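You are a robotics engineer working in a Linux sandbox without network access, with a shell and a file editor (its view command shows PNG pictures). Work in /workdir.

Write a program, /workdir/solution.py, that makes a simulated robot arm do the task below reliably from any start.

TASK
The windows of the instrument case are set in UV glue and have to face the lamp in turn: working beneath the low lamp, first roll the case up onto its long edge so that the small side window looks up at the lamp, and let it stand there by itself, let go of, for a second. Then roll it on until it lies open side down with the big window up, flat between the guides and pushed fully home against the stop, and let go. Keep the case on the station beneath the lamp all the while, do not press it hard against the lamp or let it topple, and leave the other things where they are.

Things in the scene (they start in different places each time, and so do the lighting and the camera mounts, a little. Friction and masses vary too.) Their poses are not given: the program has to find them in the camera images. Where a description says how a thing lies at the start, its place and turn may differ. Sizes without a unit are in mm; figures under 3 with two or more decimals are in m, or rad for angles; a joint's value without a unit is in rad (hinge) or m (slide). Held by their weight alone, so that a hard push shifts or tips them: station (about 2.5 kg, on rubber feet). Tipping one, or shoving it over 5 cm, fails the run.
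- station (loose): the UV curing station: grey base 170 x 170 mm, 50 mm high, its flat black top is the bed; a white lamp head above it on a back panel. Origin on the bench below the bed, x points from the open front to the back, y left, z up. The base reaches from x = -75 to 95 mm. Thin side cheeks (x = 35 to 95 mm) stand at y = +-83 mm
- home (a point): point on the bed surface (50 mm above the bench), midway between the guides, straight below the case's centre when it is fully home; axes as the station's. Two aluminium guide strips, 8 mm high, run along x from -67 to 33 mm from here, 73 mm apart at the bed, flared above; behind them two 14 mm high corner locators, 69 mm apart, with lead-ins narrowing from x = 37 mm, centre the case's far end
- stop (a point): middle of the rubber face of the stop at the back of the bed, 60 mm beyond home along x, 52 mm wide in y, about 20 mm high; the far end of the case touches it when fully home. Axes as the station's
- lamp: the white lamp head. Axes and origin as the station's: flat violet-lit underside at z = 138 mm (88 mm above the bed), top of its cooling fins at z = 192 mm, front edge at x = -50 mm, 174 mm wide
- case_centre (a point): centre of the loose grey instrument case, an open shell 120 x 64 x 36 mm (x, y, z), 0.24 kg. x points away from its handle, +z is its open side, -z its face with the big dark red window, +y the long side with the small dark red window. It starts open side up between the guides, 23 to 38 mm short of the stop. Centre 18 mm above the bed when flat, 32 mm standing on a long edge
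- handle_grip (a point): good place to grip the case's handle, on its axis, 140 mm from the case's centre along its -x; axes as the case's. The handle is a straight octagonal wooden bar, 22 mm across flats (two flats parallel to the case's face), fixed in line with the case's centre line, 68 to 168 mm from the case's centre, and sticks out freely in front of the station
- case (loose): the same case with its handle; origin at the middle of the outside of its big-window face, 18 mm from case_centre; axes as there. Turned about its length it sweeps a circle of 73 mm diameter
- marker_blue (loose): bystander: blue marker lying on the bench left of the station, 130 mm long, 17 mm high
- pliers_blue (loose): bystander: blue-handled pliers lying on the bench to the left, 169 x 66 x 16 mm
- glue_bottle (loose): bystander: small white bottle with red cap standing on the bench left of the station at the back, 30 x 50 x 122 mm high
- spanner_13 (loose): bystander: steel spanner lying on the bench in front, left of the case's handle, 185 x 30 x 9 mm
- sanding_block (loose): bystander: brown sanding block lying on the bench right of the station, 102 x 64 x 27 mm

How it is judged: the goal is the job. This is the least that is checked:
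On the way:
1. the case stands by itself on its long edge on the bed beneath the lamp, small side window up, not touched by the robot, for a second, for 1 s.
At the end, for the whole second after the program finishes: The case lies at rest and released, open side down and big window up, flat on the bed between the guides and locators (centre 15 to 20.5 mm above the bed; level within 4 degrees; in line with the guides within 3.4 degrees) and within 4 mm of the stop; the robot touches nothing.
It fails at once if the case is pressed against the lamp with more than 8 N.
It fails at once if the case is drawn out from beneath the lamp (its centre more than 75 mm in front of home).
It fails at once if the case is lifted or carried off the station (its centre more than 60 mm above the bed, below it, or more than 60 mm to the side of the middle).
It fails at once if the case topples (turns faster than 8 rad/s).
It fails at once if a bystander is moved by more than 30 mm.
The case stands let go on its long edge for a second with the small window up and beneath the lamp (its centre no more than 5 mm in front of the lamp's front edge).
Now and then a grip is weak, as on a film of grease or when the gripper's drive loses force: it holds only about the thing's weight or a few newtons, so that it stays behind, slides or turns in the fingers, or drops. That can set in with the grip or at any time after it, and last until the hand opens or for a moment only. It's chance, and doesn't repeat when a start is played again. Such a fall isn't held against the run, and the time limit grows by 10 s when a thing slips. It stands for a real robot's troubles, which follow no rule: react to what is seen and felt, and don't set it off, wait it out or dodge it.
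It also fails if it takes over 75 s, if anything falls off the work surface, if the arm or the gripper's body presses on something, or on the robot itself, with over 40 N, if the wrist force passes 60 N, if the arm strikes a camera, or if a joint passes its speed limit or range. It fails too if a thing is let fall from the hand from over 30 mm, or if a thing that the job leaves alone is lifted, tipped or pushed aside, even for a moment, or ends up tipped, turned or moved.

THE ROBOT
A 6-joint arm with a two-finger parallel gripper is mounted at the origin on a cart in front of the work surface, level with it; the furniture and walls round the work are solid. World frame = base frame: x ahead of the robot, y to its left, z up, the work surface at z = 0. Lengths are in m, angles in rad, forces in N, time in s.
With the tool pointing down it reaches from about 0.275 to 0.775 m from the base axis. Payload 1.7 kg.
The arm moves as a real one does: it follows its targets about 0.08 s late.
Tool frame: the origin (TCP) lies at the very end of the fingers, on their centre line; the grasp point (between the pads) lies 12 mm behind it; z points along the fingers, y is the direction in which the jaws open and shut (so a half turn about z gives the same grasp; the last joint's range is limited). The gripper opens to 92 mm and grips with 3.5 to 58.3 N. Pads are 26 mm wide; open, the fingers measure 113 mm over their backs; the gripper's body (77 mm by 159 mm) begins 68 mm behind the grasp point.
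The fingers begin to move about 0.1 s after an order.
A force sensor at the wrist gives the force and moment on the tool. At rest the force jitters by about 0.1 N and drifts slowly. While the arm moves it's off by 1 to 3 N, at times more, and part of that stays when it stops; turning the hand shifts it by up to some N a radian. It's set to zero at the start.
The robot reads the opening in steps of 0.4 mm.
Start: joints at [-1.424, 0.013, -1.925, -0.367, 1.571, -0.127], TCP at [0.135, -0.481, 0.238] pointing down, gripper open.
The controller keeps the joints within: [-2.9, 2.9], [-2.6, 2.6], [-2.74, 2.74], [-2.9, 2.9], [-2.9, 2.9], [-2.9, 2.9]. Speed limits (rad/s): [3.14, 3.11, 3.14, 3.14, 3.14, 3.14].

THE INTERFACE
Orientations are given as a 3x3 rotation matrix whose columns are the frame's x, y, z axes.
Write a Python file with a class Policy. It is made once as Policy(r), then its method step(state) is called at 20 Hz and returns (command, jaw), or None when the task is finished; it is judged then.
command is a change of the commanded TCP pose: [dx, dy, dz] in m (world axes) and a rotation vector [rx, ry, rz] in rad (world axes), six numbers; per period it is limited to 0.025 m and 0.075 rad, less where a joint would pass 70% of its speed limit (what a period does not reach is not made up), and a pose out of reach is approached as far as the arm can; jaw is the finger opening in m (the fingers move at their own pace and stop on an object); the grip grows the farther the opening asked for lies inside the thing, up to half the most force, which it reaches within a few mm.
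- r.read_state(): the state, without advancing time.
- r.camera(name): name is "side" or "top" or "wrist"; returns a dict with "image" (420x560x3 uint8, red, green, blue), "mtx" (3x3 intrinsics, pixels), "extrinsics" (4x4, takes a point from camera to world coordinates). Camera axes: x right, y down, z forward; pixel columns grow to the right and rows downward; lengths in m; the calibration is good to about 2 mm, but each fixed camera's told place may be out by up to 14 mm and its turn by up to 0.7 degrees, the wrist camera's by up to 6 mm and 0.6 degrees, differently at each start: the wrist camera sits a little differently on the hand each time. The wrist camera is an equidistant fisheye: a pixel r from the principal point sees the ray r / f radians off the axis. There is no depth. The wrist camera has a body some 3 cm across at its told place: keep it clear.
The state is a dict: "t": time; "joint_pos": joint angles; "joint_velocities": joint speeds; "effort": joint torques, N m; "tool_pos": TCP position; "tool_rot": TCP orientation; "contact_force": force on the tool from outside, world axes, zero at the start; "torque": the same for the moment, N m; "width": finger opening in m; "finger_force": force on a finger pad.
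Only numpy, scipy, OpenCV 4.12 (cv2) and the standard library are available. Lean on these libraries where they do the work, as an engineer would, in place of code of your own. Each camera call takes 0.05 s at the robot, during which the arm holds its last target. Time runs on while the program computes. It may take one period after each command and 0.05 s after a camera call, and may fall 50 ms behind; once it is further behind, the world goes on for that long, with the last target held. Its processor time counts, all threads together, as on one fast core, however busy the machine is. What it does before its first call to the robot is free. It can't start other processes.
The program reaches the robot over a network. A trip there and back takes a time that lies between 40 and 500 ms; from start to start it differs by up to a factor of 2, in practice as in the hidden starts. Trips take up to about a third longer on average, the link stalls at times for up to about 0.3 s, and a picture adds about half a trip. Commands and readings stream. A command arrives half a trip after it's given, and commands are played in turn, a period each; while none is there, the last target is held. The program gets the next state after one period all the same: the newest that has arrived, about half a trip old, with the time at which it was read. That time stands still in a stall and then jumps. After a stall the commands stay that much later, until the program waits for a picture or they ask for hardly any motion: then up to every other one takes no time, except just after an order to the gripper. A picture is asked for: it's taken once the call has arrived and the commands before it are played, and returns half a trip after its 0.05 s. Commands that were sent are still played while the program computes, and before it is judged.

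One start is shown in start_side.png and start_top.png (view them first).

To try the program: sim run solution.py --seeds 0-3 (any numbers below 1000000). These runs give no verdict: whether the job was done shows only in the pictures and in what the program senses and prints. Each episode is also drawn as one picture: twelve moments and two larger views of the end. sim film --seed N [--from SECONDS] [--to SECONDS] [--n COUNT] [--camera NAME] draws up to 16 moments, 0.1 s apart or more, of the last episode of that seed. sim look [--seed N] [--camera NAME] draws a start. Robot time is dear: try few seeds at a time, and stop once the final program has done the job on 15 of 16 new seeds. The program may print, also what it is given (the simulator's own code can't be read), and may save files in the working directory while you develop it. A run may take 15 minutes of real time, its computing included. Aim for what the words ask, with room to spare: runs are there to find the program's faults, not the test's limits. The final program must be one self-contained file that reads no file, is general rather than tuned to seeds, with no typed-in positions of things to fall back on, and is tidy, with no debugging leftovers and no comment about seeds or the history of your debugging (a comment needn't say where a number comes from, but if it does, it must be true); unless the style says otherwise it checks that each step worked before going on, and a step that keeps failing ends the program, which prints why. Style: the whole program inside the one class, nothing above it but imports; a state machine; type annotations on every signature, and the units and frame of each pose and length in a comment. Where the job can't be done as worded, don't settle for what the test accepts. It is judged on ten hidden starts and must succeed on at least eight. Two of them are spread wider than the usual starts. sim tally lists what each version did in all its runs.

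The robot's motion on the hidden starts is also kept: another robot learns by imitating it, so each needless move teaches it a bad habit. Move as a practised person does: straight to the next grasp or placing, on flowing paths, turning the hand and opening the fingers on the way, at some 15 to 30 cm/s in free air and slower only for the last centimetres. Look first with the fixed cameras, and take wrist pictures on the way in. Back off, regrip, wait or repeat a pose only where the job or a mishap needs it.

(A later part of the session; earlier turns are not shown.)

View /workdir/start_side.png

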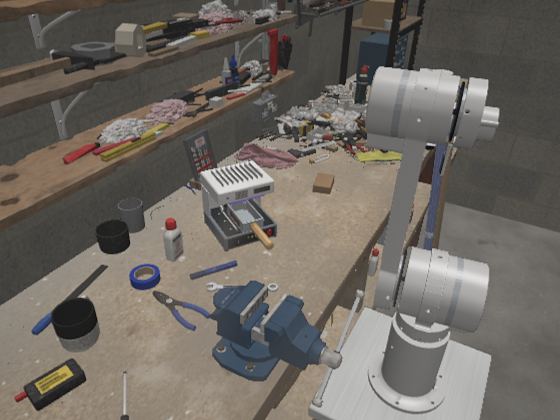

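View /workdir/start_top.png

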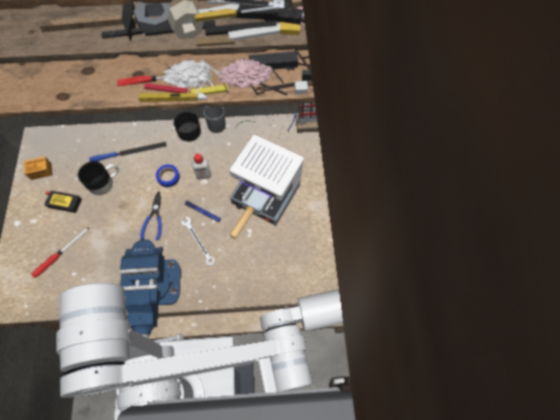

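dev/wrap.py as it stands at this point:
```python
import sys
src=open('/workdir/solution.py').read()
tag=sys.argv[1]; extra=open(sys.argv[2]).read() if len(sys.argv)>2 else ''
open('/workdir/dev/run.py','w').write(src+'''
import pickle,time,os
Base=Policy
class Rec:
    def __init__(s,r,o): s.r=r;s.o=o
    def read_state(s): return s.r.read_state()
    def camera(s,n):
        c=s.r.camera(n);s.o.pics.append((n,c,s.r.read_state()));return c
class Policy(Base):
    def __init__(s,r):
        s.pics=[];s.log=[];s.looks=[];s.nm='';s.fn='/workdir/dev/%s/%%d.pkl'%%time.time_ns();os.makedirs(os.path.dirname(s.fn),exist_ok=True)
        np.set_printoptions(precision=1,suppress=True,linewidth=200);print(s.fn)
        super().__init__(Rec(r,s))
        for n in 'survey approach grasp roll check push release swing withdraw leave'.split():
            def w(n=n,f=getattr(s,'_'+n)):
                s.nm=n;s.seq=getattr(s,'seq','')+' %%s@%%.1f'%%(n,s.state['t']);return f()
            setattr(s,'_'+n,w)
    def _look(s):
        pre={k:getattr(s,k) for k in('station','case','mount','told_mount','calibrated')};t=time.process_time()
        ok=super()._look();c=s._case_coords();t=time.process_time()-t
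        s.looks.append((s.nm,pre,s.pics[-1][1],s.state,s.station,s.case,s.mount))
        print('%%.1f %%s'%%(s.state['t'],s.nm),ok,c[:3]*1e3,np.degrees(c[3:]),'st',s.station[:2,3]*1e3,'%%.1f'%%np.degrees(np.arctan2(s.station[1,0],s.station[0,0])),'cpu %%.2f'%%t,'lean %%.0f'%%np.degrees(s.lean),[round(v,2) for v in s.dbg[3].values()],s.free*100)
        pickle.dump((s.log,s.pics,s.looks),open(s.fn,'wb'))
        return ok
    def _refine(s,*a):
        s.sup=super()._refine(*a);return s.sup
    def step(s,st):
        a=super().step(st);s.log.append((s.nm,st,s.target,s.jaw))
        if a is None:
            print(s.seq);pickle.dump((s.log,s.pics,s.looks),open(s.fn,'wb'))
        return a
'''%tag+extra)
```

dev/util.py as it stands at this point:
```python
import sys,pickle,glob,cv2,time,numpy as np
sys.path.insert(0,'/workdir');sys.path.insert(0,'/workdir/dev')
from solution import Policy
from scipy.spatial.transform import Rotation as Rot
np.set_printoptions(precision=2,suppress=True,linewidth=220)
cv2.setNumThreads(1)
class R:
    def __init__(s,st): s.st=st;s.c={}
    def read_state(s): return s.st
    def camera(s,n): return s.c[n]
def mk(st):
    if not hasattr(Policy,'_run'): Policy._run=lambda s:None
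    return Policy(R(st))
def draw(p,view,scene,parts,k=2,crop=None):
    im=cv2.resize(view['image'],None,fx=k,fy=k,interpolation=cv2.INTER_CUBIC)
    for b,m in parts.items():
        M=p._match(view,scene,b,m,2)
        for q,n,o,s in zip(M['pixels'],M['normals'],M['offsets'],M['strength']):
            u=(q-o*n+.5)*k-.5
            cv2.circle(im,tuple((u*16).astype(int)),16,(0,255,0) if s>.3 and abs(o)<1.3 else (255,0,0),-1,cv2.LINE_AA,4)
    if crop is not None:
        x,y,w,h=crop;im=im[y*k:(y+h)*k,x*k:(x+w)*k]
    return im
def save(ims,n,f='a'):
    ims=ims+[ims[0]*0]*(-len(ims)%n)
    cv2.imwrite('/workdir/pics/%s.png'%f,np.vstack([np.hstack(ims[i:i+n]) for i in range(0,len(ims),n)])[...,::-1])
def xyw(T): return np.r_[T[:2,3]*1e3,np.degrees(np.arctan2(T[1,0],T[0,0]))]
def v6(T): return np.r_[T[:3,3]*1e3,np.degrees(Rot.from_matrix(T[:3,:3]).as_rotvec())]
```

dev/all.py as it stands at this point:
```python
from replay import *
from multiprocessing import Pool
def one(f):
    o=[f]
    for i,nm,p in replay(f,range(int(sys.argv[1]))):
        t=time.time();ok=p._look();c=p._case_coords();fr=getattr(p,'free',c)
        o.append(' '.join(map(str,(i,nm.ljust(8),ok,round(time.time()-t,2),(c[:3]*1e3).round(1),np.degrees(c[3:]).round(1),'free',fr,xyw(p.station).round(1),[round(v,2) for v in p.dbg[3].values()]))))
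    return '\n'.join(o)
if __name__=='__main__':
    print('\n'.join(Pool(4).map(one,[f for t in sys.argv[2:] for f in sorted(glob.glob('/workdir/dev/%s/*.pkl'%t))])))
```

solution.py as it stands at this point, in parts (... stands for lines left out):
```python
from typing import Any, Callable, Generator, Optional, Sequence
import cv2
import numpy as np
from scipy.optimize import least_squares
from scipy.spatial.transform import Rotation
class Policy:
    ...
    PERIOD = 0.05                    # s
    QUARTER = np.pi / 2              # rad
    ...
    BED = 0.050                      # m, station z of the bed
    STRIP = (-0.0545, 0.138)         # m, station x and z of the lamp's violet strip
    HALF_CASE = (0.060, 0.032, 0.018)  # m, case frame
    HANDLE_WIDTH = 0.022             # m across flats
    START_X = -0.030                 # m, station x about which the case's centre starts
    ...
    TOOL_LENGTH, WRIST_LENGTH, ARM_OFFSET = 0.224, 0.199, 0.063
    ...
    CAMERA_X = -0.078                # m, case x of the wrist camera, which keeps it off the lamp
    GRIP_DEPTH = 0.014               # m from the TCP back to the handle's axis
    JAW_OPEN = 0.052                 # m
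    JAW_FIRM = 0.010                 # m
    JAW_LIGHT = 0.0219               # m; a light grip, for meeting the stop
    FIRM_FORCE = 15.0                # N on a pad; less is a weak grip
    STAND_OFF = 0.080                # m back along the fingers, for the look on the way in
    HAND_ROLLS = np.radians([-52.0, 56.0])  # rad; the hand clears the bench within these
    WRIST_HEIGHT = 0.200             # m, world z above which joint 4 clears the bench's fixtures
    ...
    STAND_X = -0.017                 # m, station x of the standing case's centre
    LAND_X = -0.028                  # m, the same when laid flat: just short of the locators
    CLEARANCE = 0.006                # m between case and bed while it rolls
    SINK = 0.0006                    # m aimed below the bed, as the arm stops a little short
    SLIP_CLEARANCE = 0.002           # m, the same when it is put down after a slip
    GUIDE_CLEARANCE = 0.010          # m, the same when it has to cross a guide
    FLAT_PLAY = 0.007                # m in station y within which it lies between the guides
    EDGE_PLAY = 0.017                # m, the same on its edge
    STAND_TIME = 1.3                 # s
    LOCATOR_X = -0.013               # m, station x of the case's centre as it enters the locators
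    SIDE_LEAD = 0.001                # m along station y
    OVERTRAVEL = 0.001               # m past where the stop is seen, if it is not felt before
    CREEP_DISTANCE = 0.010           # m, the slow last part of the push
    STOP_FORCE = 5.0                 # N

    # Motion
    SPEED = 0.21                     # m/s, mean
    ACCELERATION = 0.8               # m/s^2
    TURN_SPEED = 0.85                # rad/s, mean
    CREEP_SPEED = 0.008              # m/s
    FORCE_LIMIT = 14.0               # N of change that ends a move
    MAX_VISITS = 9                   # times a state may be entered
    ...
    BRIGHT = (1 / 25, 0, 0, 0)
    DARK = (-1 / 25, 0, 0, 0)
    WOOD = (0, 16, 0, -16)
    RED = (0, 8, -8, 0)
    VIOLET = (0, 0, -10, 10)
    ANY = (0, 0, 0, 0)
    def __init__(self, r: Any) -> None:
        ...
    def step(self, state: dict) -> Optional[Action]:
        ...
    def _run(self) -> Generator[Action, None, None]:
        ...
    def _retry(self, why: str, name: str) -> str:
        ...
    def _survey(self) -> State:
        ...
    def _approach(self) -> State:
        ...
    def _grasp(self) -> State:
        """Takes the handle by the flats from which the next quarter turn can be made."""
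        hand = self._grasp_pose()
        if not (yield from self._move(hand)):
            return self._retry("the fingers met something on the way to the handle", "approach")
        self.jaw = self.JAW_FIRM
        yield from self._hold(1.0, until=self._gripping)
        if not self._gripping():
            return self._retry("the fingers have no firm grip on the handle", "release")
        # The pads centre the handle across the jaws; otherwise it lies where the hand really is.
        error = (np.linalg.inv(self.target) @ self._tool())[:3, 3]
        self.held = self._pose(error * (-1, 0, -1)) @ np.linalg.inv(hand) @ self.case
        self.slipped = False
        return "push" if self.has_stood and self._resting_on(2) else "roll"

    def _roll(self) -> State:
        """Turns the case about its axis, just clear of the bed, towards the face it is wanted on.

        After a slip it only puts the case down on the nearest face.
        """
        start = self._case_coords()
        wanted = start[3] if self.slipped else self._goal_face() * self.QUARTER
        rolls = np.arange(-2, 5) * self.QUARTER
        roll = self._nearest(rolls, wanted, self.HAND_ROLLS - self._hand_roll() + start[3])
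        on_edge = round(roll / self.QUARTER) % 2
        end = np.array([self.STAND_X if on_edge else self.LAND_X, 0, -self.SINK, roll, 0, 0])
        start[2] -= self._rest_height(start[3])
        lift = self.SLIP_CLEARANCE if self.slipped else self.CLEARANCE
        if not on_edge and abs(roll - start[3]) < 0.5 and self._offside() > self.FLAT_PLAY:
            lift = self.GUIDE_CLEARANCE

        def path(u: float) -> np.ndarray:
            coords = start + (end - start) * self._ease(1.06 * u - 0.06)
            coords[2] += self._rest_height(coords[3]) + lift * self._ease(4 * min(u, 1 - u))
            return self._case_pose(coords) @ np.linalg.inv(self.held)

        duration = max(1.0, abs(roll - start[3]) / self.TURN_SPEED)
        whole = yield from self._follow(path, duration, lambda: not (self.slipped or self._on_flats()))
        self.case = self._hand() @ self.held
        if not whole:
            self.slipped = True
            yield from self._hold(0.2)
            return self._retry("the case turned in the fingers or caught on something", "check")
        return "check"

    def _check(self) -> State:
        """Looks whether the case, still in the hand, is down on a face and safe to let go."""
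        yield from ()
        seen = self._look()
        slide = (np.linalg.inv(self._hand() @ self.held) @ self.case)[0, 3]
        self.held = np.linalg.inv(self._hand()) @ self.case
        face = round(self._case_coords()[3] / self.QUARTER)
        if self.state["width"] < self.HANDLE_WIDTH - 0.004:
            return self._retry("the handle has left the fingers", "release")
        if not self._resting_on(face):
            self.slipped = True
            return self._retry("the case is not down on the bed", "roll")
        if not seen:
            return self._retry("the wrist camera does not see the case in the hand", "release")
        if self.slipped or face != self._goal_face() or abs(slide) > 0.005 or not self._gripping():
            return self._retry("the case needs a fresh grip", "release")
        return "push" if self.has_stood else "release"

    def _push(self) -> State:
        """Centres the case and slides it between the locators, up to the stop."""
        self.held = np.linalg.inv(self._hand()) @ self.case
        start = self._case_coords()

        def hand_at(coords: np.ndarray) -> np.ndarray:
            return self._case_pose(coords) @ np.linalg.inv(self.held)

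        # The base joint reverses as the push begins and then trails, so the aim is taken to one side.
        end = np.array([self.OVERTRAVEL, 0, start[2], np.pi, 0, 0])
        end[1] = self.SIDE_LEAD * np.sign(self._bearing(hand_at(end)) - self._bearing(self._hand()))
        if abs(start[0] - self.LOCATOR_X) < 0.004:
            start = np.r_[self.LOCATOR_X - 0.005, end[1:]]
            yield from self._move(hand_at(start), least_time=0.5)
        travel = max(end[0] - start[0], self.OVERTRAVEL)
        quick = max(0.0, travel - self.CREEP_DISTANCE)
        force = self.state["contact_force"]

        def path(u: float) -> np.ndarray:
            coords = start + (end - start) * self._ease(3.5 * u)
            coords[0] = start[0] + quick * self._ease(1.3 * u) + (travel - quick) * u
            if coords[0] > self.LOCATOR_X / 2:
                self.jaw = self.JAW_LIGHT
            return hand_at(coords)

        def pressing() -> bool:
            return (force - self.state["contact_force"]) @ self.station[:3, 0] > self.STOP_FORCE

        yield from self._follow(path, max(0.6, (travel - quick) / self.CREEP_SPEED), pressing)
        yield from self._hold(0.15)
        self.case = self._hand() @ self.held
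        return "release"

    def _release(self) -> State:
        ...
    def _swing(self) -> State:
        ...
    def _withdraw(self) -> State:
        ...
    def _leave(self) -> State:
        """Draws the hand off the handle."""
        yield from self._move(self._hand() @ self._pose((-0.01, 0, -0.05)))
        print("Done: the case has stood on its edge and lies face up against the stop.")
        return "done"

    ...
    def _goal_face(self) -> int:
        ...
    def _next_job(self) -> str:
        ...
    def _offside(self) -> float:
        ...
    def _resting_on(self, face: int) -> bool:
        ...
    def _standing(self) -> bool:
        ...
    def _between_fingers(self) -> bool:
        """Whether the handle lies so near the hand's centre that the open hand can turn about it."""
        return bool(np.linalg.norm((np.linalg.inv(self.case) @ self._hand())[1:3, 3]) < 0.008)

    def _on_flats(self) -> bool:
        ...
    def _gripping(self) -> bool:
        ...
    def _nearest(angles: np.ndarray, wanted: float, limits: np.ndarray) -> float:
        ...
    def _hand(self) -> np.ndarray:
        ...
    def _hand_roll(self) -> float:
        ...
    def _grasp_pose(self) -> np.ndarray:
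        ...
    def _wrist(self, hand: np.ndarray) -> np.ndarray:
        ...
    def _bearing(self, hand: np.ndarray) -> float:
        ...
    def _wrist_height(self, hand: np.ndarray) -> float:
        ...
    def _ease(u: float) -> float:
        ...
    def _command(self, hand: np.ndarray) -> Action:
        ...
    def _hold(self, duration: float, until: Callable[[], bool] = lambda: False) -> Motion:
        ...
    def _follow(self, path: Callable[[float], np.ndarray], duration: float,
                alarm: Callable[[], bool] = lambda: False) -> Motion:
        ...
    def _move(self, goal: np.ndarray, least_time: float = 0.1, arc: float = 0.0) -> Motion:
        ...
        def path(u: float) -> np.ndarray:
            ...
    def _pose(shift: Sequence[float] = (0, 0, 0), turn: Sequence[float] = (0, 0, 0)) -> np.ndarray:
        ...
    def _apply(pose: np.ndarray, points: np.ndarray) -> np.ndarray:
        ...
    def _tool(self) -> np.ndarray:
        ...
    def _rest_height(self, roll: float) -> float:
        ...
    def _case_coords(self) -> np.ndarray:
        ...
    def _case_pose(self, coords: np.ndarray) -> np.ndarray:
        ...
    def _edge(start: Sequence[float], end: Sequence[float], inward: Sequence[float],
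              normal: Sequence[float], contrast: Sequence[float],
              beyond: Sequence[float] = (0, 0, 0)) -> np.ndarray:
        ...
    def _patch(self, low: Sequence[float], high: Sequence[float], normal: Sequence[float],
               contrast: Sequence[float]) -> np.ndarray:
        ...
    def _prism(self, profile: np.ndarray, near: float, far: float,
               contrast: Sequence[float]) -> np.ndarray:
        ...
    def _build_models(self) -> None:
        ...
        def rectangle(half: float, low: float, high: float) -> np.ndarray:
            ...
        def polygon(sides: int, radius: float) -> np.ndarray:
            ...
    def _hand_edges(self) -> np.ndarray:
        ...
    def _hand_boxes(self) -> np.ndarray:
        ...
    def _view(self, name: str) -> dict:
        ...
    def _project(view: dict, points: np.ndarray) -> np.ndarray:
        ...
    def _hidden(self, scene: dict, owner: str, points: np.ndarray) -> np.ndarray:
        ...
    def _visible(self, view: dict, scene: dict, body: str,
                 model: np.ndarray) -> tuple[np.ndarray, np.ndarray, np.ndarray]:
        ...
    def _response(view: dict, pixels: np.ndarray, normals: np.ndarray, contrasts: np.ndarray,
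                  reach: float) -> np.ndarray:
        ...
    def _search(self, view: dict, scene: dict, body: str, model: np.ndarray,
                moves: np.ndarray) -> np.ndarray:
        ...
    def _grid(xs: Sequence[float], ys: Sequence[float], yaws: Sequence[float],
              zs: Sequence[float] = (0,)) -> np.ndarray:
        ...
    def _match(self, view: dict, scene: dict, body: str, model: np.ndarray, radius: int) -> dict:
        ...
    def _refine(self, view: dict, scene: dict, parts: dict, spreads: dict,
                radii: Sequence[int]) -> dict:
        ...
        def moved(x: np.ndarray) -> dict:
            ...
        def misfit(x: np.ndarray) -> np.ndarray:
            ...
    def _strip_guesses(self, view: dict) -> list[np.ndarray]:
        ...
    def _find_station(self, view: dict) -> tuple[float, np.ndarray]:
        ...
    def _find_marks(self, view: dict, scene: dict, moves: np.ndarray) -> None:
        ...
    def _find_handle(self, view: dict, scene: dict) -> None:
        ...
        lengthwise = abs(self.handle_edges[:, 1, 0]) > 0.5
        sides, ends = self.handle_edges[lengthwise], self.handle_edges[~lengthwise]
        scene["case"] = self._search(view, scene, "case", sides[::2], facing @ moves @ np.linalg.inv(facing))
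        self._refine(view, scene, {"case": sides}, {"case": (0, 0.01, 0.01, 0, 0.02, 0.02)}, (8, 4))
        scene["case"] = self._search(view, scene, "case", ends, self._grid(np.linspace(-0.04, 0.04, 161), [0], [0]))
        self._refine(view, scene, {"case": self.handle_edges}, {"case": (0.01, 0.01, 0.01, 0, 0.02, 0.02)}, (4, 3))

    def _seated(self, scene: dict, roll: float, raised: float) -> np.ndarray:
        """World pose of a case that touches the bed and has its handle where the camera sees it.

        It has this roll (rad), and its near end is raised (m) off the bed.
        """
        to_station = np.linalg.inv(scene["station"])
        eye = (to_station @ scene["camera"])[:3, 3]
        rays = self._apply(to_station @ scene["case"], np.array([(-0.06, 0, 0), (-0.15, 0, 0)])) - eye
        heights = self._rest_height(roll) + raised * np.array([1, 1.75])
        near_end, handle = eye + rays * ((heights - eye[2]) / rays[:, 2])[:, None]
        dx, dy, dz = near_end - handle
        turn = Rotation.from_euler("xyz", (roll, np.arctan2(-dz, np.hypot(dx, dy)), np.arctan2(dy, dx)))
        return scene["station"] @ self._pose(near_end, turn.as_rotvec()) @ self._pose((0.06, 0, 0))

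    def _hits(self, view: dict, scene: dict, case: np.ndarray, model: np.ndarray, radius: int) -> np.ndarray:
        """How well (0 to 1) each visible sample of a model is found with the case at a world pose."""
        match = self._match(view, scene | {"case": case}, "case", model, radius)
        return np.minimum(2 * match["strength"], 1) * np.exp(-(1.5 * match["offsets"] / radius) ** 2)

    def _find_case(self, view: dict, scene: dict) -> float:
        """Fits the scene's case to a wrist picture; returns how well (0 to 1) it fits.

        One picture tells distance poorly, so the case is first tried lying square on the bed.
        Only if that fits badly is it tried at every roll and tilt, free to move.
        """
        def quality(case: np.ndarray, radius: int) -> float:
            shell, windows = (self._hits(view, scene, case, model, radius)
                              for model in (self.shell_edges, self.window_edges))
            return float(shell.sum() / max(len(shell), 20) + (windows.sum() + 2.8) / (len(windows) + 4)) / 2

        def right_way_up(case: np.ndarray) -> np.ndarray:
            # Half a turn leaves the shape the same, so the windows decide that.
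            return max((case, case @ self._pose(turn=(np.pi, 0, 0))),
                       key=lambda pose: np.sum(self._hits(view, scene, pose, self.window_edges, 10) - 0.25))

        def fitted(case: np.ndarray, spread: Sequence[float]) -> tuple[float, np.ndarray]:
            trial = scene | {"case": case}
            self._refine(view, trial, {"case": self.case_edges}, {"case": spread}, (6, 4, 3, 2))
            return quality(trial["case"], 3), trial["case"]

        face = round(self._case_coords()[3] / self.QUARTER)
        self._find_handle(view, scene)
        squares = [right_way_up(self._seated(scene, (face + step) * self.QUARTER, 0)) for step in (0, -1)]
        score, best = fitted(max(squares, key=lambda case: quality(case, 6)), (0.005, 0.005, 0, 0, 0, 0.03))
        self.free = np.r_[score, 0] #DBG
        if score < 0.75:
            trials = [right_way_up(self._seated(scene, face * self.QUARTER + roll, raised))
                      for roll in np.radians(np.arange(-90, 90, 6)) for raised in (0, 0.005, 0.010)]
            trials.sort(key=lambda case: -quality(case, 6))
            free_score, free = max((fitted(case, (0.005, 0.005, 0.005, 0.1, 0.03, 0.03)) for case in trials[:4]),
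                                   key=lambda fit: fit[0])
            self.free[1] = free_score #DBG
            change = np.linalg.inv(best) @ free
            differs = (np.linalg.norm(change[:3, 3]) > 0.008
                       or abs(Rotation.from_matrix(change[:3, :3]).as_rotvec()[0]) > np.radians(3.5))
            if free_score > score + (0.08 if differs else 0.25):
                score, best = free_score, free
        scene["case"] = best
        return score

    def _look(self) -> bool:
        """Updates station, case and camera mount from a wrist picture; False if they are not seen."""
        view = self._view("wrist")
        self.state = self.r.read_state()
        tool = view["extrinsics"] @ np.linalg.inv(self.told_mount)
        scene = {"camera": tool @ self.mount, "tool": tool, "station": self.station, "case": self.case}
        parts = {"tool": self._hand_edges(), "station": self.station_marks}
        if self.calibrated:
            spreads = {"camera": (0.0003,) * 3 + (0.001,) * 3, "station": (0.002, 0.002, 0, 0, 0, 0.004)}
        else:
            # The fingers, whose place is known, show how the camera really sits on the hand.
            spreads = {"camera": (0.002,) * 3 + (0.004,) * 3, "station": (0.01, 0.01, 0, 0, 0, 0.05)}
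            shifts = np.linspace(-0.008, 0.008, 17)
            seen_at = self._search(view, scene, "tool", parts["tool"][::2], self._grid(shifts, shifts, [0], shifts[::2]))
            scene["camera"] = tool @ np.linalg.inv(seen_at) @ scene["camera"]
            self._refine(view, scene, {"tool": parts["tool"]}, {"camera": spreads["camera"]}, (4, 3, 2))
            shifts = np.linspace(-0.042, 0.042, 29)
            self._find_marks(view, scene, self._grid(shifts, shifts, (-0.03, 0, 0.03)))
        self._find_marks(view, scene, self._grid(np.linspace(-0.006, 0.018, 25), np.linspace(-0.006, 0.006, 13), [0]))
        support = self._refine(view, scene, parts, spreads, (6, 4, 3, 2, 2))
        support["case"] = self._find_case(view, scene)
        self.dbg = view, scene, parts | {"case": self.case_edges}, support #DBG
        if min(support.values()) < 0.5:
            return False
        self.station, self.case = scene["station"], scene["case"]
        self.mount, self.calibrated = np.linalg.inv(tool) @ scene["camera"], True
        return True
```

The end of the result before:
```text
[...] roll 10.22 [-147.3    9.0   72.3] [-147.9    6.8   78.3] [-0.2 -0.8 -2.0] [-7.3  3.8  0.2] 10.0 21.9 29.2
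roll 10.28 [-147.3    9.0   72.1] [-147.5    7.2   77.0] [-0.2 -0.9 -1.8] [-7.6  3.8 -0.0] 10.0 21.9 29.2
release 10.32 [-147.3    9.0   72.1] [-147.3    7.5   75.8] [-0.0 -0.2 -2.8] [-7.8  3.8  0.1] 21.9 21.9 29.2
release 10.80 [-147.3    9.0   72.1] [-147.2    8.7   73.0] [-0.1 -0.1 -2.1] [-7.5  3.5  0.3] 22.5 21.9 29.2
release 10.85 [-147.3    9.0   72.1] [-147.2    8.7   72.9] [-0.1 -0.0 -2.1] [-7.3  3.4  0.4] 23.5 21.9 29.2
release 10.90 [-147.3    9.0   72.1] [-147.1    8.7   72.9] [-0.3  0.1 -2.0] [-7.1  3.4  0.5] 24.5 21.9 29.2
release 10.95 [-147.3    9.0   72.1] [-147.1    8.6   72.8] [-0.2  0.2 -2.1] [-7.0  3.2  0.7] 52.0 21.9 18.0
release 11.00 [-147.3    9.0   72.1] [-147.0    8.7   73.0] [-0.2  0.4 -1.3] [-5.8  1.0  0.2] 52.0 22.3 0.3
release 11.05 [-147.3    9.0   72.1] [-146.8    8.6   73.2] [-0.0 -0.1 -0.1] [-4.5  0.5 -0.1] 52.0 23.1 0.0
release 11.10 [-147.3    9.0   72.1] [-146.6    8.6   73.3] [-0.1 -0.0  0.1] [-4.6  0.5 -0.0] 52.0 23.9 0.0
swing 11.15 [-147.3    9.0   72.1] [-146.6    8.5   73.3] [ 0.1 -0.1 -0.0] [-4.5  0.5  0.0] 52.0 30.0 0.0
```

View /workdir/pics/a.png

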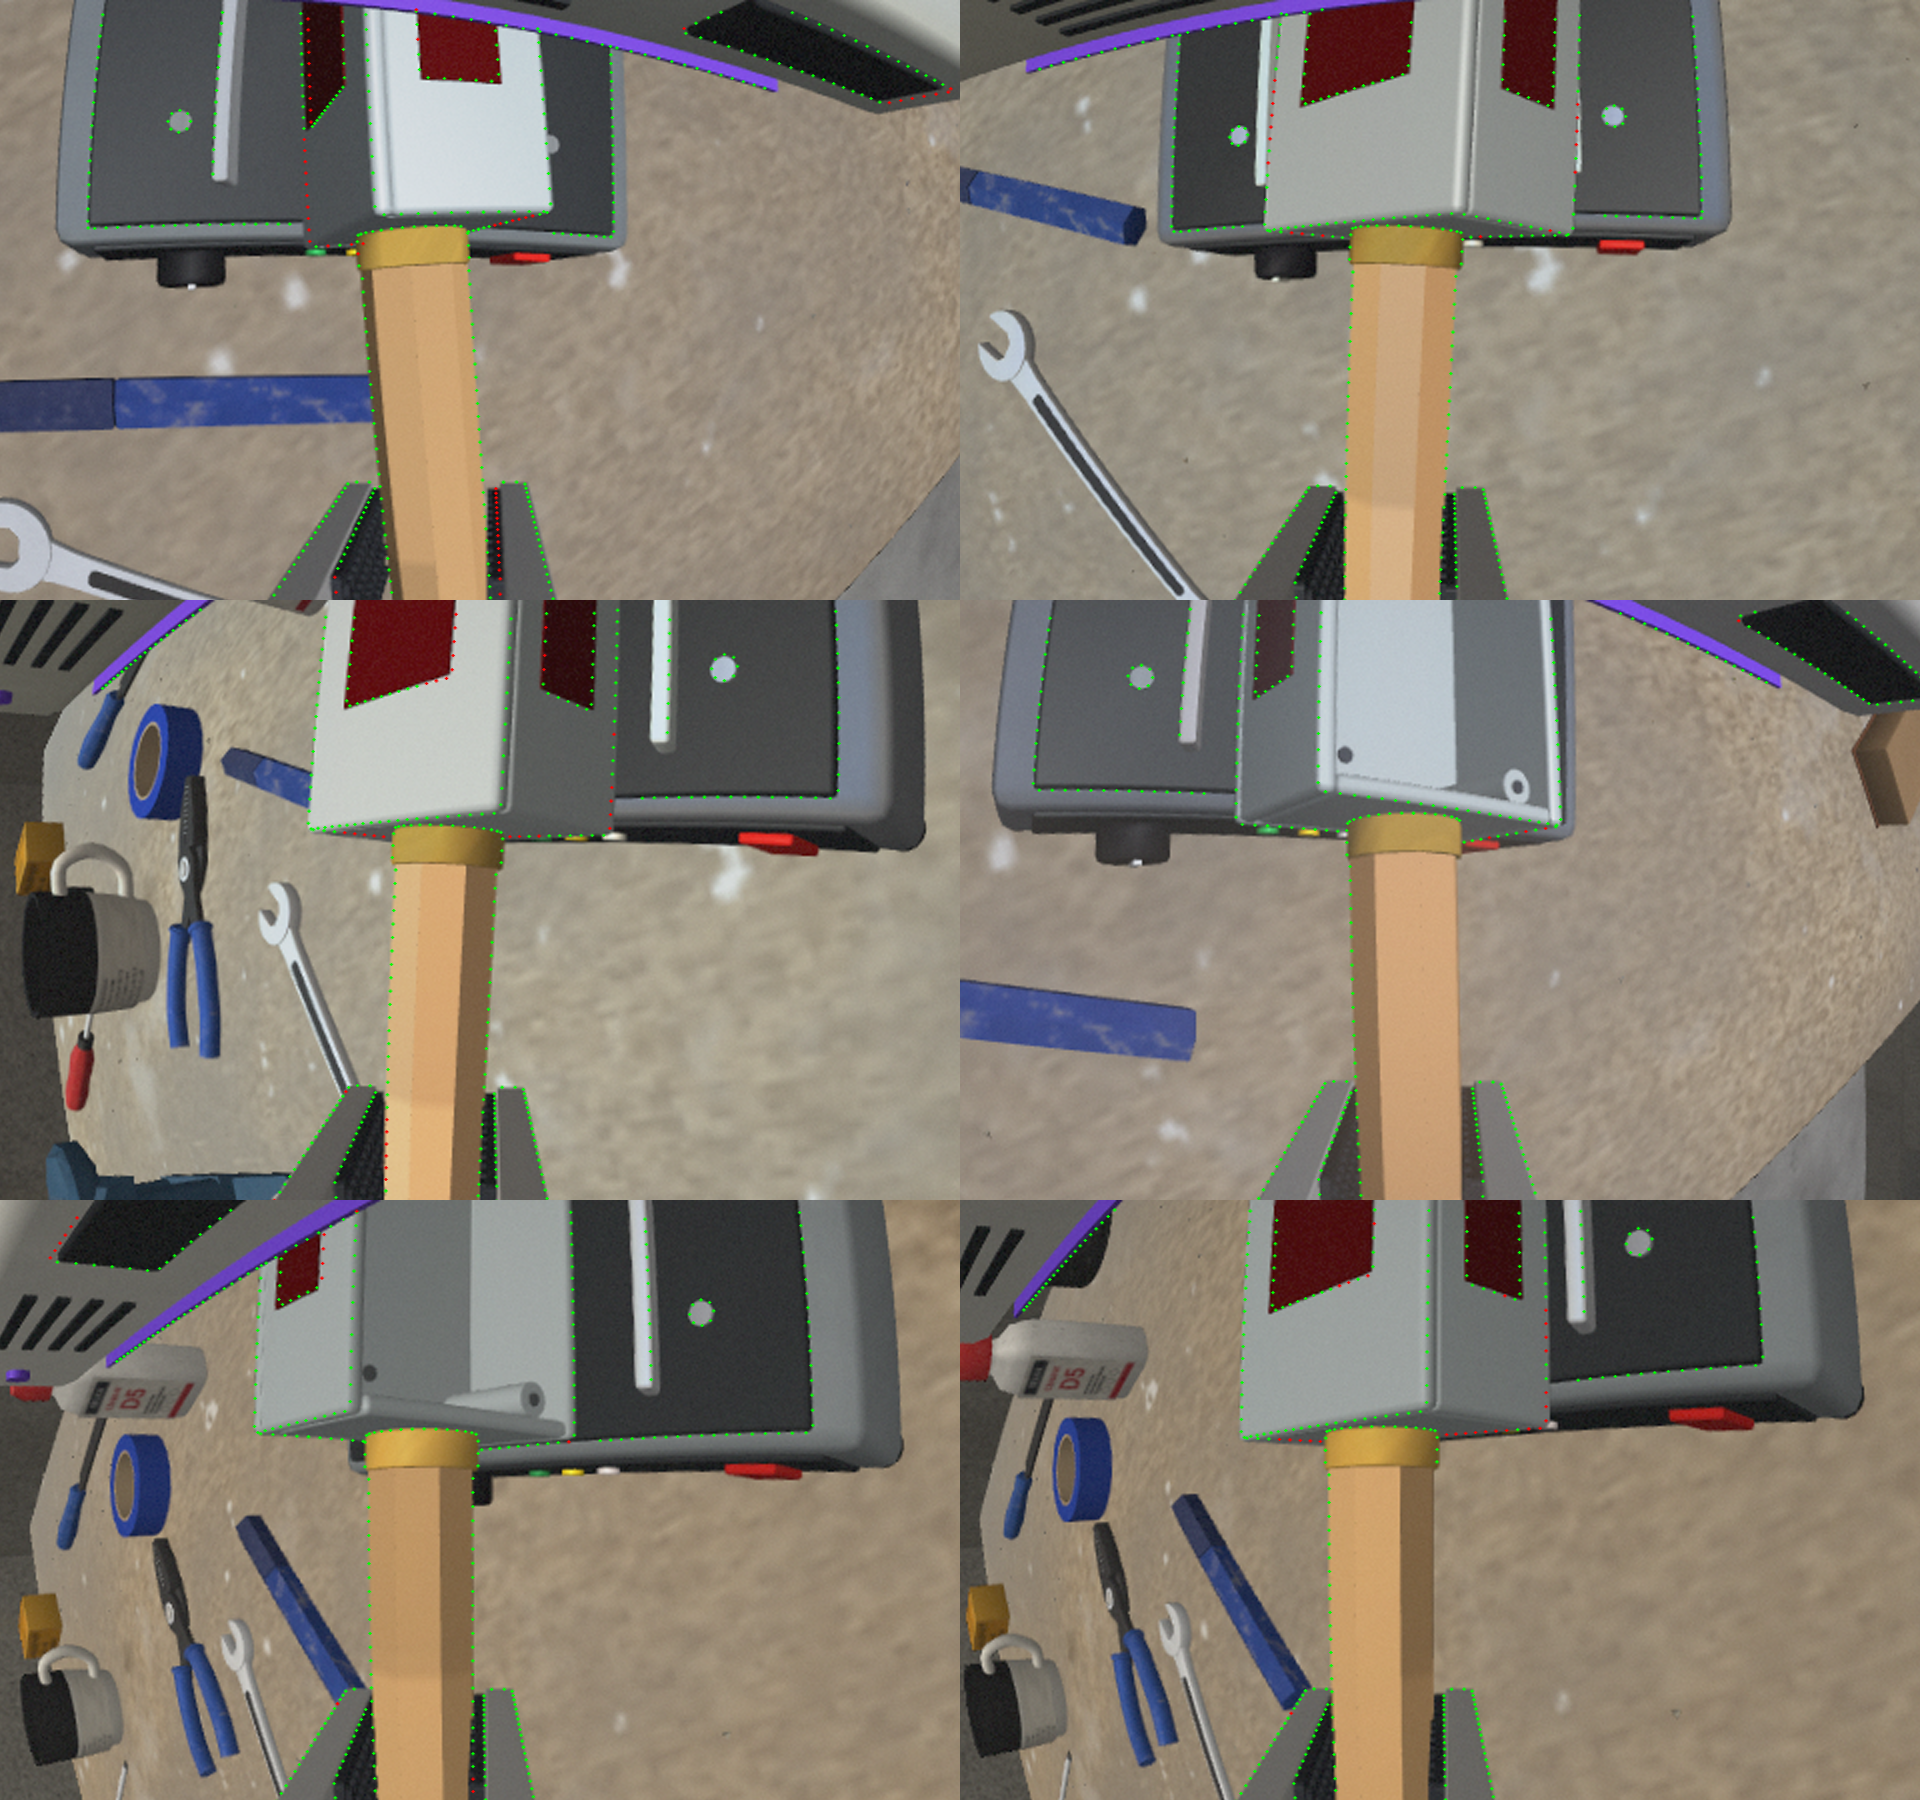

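```bash
cd /workdir; python3 - <<'E'
s=open('solution.py').read()
def rep(a,b):
    global s
    assert a in s,a
    s=s.replace(a,b)
def between(a,b,new):
    global s
    i=s.index(a);j=s.index(b,i);s=s[:i]+new+s[j:]
rep('''        yield from ()
        seen = self._look()
        slide = (np.linalg.inv(self._hand() @ self.held) @ self.case)[0, 3]
        self.held = np.linalg.inv(self._hand()) @ self.case
''','''        yield from self._hold(0.2 if self.slipped else 0.1)
        seen = self._look(carried=not self.slipped)
        slide = (np.linalg.inv(self._hand() @ self.held) @ self.case)[0, 3]
        self.held = np.linalg.inv(self._hand()) @ self.case
''')
rep('''            self.slipped = True
            yield from self._hold(0.2)
''','''            self.slipped = True
''')
rep('''        yield from self._hold(1.0, until=self._gripping)
''','''        yield from self._hold(1.5, until=self._on_flats)
        yield from self._hold(0.2, until=self._gripping)
''')
rep('''        end[1] = self.SIDE_LEAD * np.sign(self._bearing(hand_at(end)) - self._bearing(self._hand()))
''','''        way = self._bearing(hand_at(end)) - self._bearing(hand_at(np.r_[self.LAND_X, end[1:]]))
        end[1] = self.SIDE_LEAD * np.sign(way)
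''')
rep("SIDE_LEAD = 0.001 ","SIDE_LEAD = 0.0007")
rep('''        return bool(np.linalg.norm((np.linalg.inv(self.case) @ self._hand())[1:3, 3]) < 0.008)
''','''        hand = self._hand()
        on_handle = self.case @ ((np.linalg.inv(self.case) @ hand)[0, 3], 0, 0, 1)
        _, across, along, _ = np.linalg.inv(hand) @ on_handle
        return bool(abs(across) + 0.4 * abs(along) < 0.010)
''')
rep('''    def _seated(self, scene: dict, roll: float, raised: float) -> np.ndarray:
        """World pose of a case that touches the bed and has its handle where the camera sees it.

        It has this roll (rad), and its near end is raised (m) off the bed.
''','''    def _seated(self, scene: dict, roll: float, raised: Sequence[float]) -> np.ndarray:
        """World pose of a case at a roll (rad) that has its handle where the camera sees it.

        Its near end and a point on the handle are raised (m) from where they would rest.
''')
rep("heights = self._rest_height(roll) + raised * np.array([1, 1.75])","heights = np.add(self._rest_height(roll), raised)")
rep("(face + step) * self.QUARTER, 0))","(face + step) * self.QUARTER, (hover, hover)))\n                  ")
rep("face * self.QUARTER + roll, raised))","face * self.QUARTER + roll, (tilt, 1.75 * tilt)))")
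rep("for raised in (0, 0.005, 0.010)]","for tilt in (0, 0.005, 0.010)]")
rep("def _find_case(self, view: dict, scene: dict) -> float:","def _find_case(self, view: dict, scene: dict, hover: float) -> float:")
rep('''first tried lying square on the bed.
        Only if that fits badly is it tried at every roll and tilt, free to move.''','''first tried square to the bed, hover (m)
        above it. Only if that fits badly is it tried at every roll and tilt, free to move.''')
rep('''    def _look(self) -> bool:
        """Updates station, case and camera mount from a wrist picture; False if they are not seen."""
''','''    def _look(self, carried: bool = False) -> bool:
        """Updates station, case and camera mount from a wrist picture; False if they are not seen.

        A carried case trails its target with the arm, and is taken to end up where it is sent.
        """
''')
rep('''        scene = {"camera": tool @ self.mount,''','''        trail = tool @ np.linalg.inv(self.target) if carried else np.eye(4)
        hover = (trail @ self.case)[2, 3] - self._rest_height(self._case_coords()[3]) if carried else 0.0
        scene = {"camera": tool @ self.mount,''')
rep("self._find_case(view, scene)\n","self._find_case(view, scene, max(hover, 0.0))\n")
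rep('''self.station, self.case = scene["station"], scene["case"]''','''self.station, self.case = scene["station"], np.linalg.inv(trail) @ scene["case"]''')
rep('''        print("Done: the case has stood on its edge and lies face up against the stop.")''','''        x, y, *_ = 1000 * self._case_coords()
        print(f"Done: the case has stood on its edge and lies face up, seen at x = {x:.1f} mm, y = {y:.1f} mm from home.")''')
open('dev/master.py','w').write(s)
s=open('dev/wrap.py').read()
rep("'/workdir/solution.py'","'/workdir/dev/master.py'");rep("def _look(s):","def _look(s,carried=False):");rep("super()._look()","super()._look(carried)")
open('dev/wrap.py','w').write(s)
s=open('dev/util.py').read();rep("from solution","from master");open('dev/util.py','w').write(s)
E
grep -v '#DBG' dev/master.py > solution.py; python3 dev/wrap.py r5; sim run dev/run.py --seeds 10-15 | cut -c1-220
cat > dev/entry.py <<'E'
from util import *
for f in sorted(glob.glob('/workdir/dev/%s/*.pkl'%sys.argv[1])):
    log,_,looks=pickle.load(open(f,'rb'));S,C=looks[-1][4:6];Si=np.linalg.inv(S);P=[l[1] for l in log if l[0]=='push']
    def T(s): M=np.eye(4);M[:3,:3]=s['tool_rot'];M[:3,3]=s['tool_pos'];return M
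    H=np.linalg.inv(T(P[-4]))@C;far=np.array([(Si@T(s)@H@[.06,0,0,1])[:3] for s in P])*1e3
    print(f[-10:],'far-end y at x=37,42,47,55:',np.interp([37,42,47,55],far[:,0],far[:,1]),'peak push',round(max((P[0]['contact_force']-l[1]['contact_force'])@S[:3,0] for l in log if l[1]['t']>P[0]['t']),1))
E
python3 dev/entry.py r5
```

```text
seed 10: ran (15.26 s, 0.7 s of it while the program computed)
  peaks (forces smoothed over 0.04 s; joint_speed as a share of its limit): {'wrist_N': 8.43, 'joint_speed': 0.43}
  printed:
    /workdir/dev/r5/1799220407940874447.pkl
    2.4 approach True [-34.1  -0.2  68. ] [0.  0.  0.7] st [ 541.6 -352.9] -27.5 cpu 0.55 lean 5 [0.95, 0.99, 0.81] [81.1  0. ]
    5.8 check True [-16.7  -2.2  81.4] [90.3  0.2 -0.8] st [ 541.6 -352.4] -27.4 cpu 1.15 lean 5 [0.98, 0.94, 0.7] [70.4 77.3]
    8.5 swing True [-16.7  -1.5  82. ] [90.   0.   0.1] st [ 541.8 -352.9] -27.5 cpu 0.33 lean 5 [0.98, 0.99, 0.87] [87.5  0. ]
    11.1 check True [-27.9  -0.6  67.4] [180.1   0.   -0.3] st [ 541.7 -352.6] -27.5 cpu 0.31 lean 5 [0.99, 1.0, 0.93] [92.6  0. ]
    13.2 release True [-0.4  0.3 68. ] [180.   0.  -0.] st [ 541.7 -353. ] -27.4 cpu 0.33 lean 5 [0.99, 0.91, 0.93] [92.6  0. ]
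    Done: the case has stood on its edge and lies face up, seen at x = -0.4 mm, y = 0.3 mm from home.
     survey@0.0 approach@0.4 grasp@2.4 roll@3.7 check@5.6 release@5.8 swing@6.5 grasp@8.5 roll@9.1 check@10.9 push@11.1 release@12.6 leave@13.2
seed 11: ran (15.17 s, 0.32 s of it while the program computed)
  peaks (forces smoothed over 0.04 s; joint_speed as a share of its limit): {'wrist_N': 11.87, 'joint_speed': 0.44}
  printed:
    /workdir/dev/r5/1799220407541788166.pkl
    2.9 approach True [-35.8   1.7  68. ] [ 0.   0.  -0.6] st [ 551.  -203.8] -32.7 cpu 0.67 lean 5 [1.0, 0.99, 0.84] [83.6  0. ]
    6.2 check True [-16.8  -0.7  81.4] [90.2  0.1 -0.6] st [ 550.7 -203.9] -32.5 cpu 0.27 lean 5 [0.99, 0.95, 0.87] [86.9  0. ]
    8.5 swing True [-16.7  -0.2  82. ] [90.   0.   0.1] st [ 550.9 -204.4] -32.7 cpu 0.33 lean 5 [0.99, 0.99, 0.85] [84.9  0. ]
    11.1 check True [-28.1   1.4  67.4] [180.1   0.1   0.8] st [ 550.9 -204.2] -32.7 cpu 0.36 lean 5 [1.0, 1.0, 0.86] [86.  0.]
    13.1 release True [-0.3  1.3 68. ] [180.    0.   -0.3] st [ 551.  -204.5] -32.5 cpu 0.38 lean 5 [1.0, 0.85, 0.88] [88.5  0. ]
    Done: the case has stood on its edge and lies face up, seen at x = -0.3 mm, y = 1.3 mm from home.
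     survey@0.0 approach@0.3 grasp@2.9 roll@4.1 check@6.0 release@6.2 swing@6.6 grasp@8.5 roll@9.0 check@10.8 push@11.1 release@12.5 leave@13.1
seed 12: ran (15.75 s, 0.7 s of it while the program computed)
  peaks (forces smoothed over 0.04 s; joint_speed as a share of its limit): {'wrist_N': 9.32, 'joint_speed': 0.42}
  printed:
    /workdir/dev/r5/1799220409041854664.pkl
    2.8 approach True [-36.1   0.3  68. ] [0. 0. 0.] st [ 583.6 -286.2] -17.2 cpu 0.54 lean 2 [1.0, 0.98, 0.79] [79.3  0. ]
    6.1 check True [-17.4  -2.1  81.4] [90.3  0.2 -0.8] st [ 583.8 -285.9] -17.2 cpu 1.29 lean 2 [0.98, 1.0, 0.66] [66.  86.8]
    8.9 swing True [-17.1  -1.8  82. ] [90.  0. -0.] st [ 583.9 -286.3] -17.1 cpu 0.27 lean 2 [1.0, 0.99, 0.79] [79.1  0. ]
    11.5 check True [-28.1  -0.6  67.4] [180.1   0.   -0.2] st [ 583.8 -286.1] -17.2 cpu 0.30 lean 2 [0.98, 1.0, 0.83] [83.2  0. ]
    13.7 release True [-0.7  0.4 68. ] [180.    0.   -0.1] st [ 584.3 -286.6] -17.0 cpu 0.41 lean 2 [0.98, 0.98, 0.87] [87.4  0. ]
    Done: the case has stood on its edge and lies face up, seen at x = -0.7 mm, y = 0.4 mm from home.
     survey@0.0 approach@0.4 grasp@2.8 roll@4.0 check@5.9 release@6.1 swing@6.9 grasp@8.9 roll@9.4 check@11.3 push@11.5 release@13.0 leave@13.7
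seed 13: ran (15.68 s, 0.62 s of it while the program computed)
  peaks (forces smoothed over 0.04 s; joint_speed as a share of its limit): {'wrist_N': 7.15, 'joint_speed': 0.44}
  printed:
    /workdir/dev/r5/1799220407766050053.pkl
    2.8 approach True [-37.    1.8  68. ] [ 0.   0.  -0.7] st [ 560.9 -307.5] -28.7 cpu 0.68 lean 5 [0.99, 0.98, 0.88] [88.4  0. ]
    6.2 check True [-17.2  -0.1  81.4] [90.2  0.2  0. ] st [ 560.7 -306.9] -28.5 cpu 0.32 lean 5 [1.0, 0.99, 0.77] [76.6  0. ]
    8.7 swing True [-17.3   0.5  82. ] [90.  0.  1.] st [ 560.9 -307.5] -28.7 cpu 0.51 lean 5 [1.0, 0.99, 0.89] [89.  0.]
    11.4 check True [-27.9  -0.5  67.4] [180.1   0.   -0.1] st [ 560.8 -307.2] -28.7 cpu 0.40 lean 5 [0.99, 1.0, 0.93] [92.9  0. ]
    13.6 release True [-0.6  0.6 68. ] [180.    0.   -0.1] st [ 561.3 -308. ] -28.5 cpu 0.41 lean 5 [0.98, 0.95, 0.92] [92.1  0. ]
    Done: the case has stood on its edge and lies face up, seen at x = -0.6 mm, y = 0.6 mm from home.
     survey@0.0 approach@0.5 grasp@2.8 roll@4.1 check@6.0 release@6.2 swing@6.7 grasp@8.7 roll@9.3 check@11.2 push@11.4 release@12.9 leave@13.6
seed 14: ran (15.44 s, 0.4 s of it while the program computed)
  peaks (forces smoothed over 0.04 s; joint_speed as a share of its limit): {'wrist_N': 4.21, 'joint_speed': 0.44}
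  printed:
    /workdir/dev/r5/1799220510141468798.pkl
    3.0 approach True [-25.9   1.2  68. ] [ 0.   0.  -0.2] st [ 595.8 -221.7] -30.5 cpu 0.64 lean 5 [1.0, 0.97, 0.78] [78.1  0. ]
    6.3 check True [-16.6  -1.1  81.4] [90.2  0.1 -0.6] st [ 595.4 -221.4] -30.3 cpu 0.29 lean 5 [0.99, 0.97, 0.82] [81.9  0. ]
    8.8 swing True [-16.7  -0.5  82. ] [90.  -0.   0.2] st [ 595.8 -221.8] -30.4 cpu 0.34 lean 5 [1.0, 0.99, 0.87] [87.1  0. ]
    11.3 check True [-27.6   1.2  67.4] [180.1   0.1   0.6] st [ 595.6 -221.6] -30.5 cpu 0.39 lean 5 [1.0, 1.0, 0.9] [90.  0.]
    13.4 release True [-1.7 -0.7 68. ] [180.    0.   -0.7] st [ 595.8 -222.1] -30.3 cpu 0.33 lean 5 [0.98, 0.86, 0.91] [90.8  0. ]
    Done: the case has stood on its edge and lies face up, seen at x = -1.7 mm, y = -0.7 mm from home.
     survey@0.0 approach@0.3 grasp@3.0 roll@4.3 check@6.1 release@6.3 swing@6.8 grasp@8.8 roll@9.2 check@11.1 push@11.3 release@12.8 leave@13.4
seed 15: ran (16.22 s, 0.89 s of it while the program computed)
  peaks (forces smoothed over 0.04 s; joint_speed as a share of its limit): {'wrist_N': 7.57, 'joint_speed': 0.44}
  printed:
    /workdir/dev/r5/1799220520396953454.pkl
    3.0 approach True [-29.7  -1.5  68. ] [0.  0.  0.1] st [ 576.2 -276.9] -32.7 cpu 0.55 lean 5 [0.98, 0.98, 0.9] [90.2  0. ]
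    6.4 check True [-16.8  -1.   81.4] [90.2  0.1 -0.7] st [ 575.9 -277.2] -32.5 cpu 1.49 lean 5 [0.97, 0.98, 0.7] [69.9 88.2]
    9.1 swing True [-16.4  -0.4  82. ] [90.   0.  -0.1] st [ 576.  -277.6] -32.6 cpu 1.70 lean 5 [1.0, 0.99, 0.71] [70.8 70.4]
    12.0 check True [-28.1  -0.3  67.5] [180.1   0.   -0. ] st [ 575.9 -277.6] -32.7 cpu 0.31 lean 5 [0.95, 1.0, 0.86] [86.2  0. ]
    14.2 release True [-0.7  0.4 68. ] [180.   0.   0.] st [ 576.  -278.3] -32.5 cpu 0.23 lean 5 [0.94, 0.99, 0.86] [86.4  0. ]
    Done: the case has stood on its edge and lies face up, seen at x = -0.7 mm, y = 0.4 mm from home.
     survey@0.0 approach@0.5 grasp@3.0 roll@4.3 check@6.1 release@6.4 swing@7.1 grasp@9.1 roll@9.9 check@11.8 push@12.0 release@13.5 leave@14.2
seed 10 drawn, picture: /workdir/pics/film_36_10.png
seed 11 drawn, picture: /workdir/pics/film_36_11.png
seed 12 drawn, picture: /workdir/pics/film_36_12.png
seed 13 drawn, picture: /workdir/pics/film_36_13.png
seed 14 drawn, picture: /workdir/pics/film_36_14.png
seed 15 drawn, picture: /workdir/pics/film_36_15.png
6 run
788166.pkl far-end y at x=37,42,47,55: [ 0.07 -1.09 -1.47  0.17] peak push 8.9
050053.pkl far-end y at x=37,42,47,55: [-2.54 -1.59 -0.72 -0.03] peak push 6.3
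874447.pkl far-end y at x=37,42,47,55: [-3.09 -2.01 -0.89 -0.02] peak push 7.1
854664.pkl far-end y at x=37,42,47,55: [-3.06 -1.87 -0.84 -0.07] peak push 7.9
468798.pkl far-end y at x=37,42,47,55: [-3.01 -3.6  -3.03 -1.74] peak push 1.2
953454.pkl far-end y at x=37,42,47,55: [-2.24 -2.08 -0.96  0.02] peak push 7.0
```

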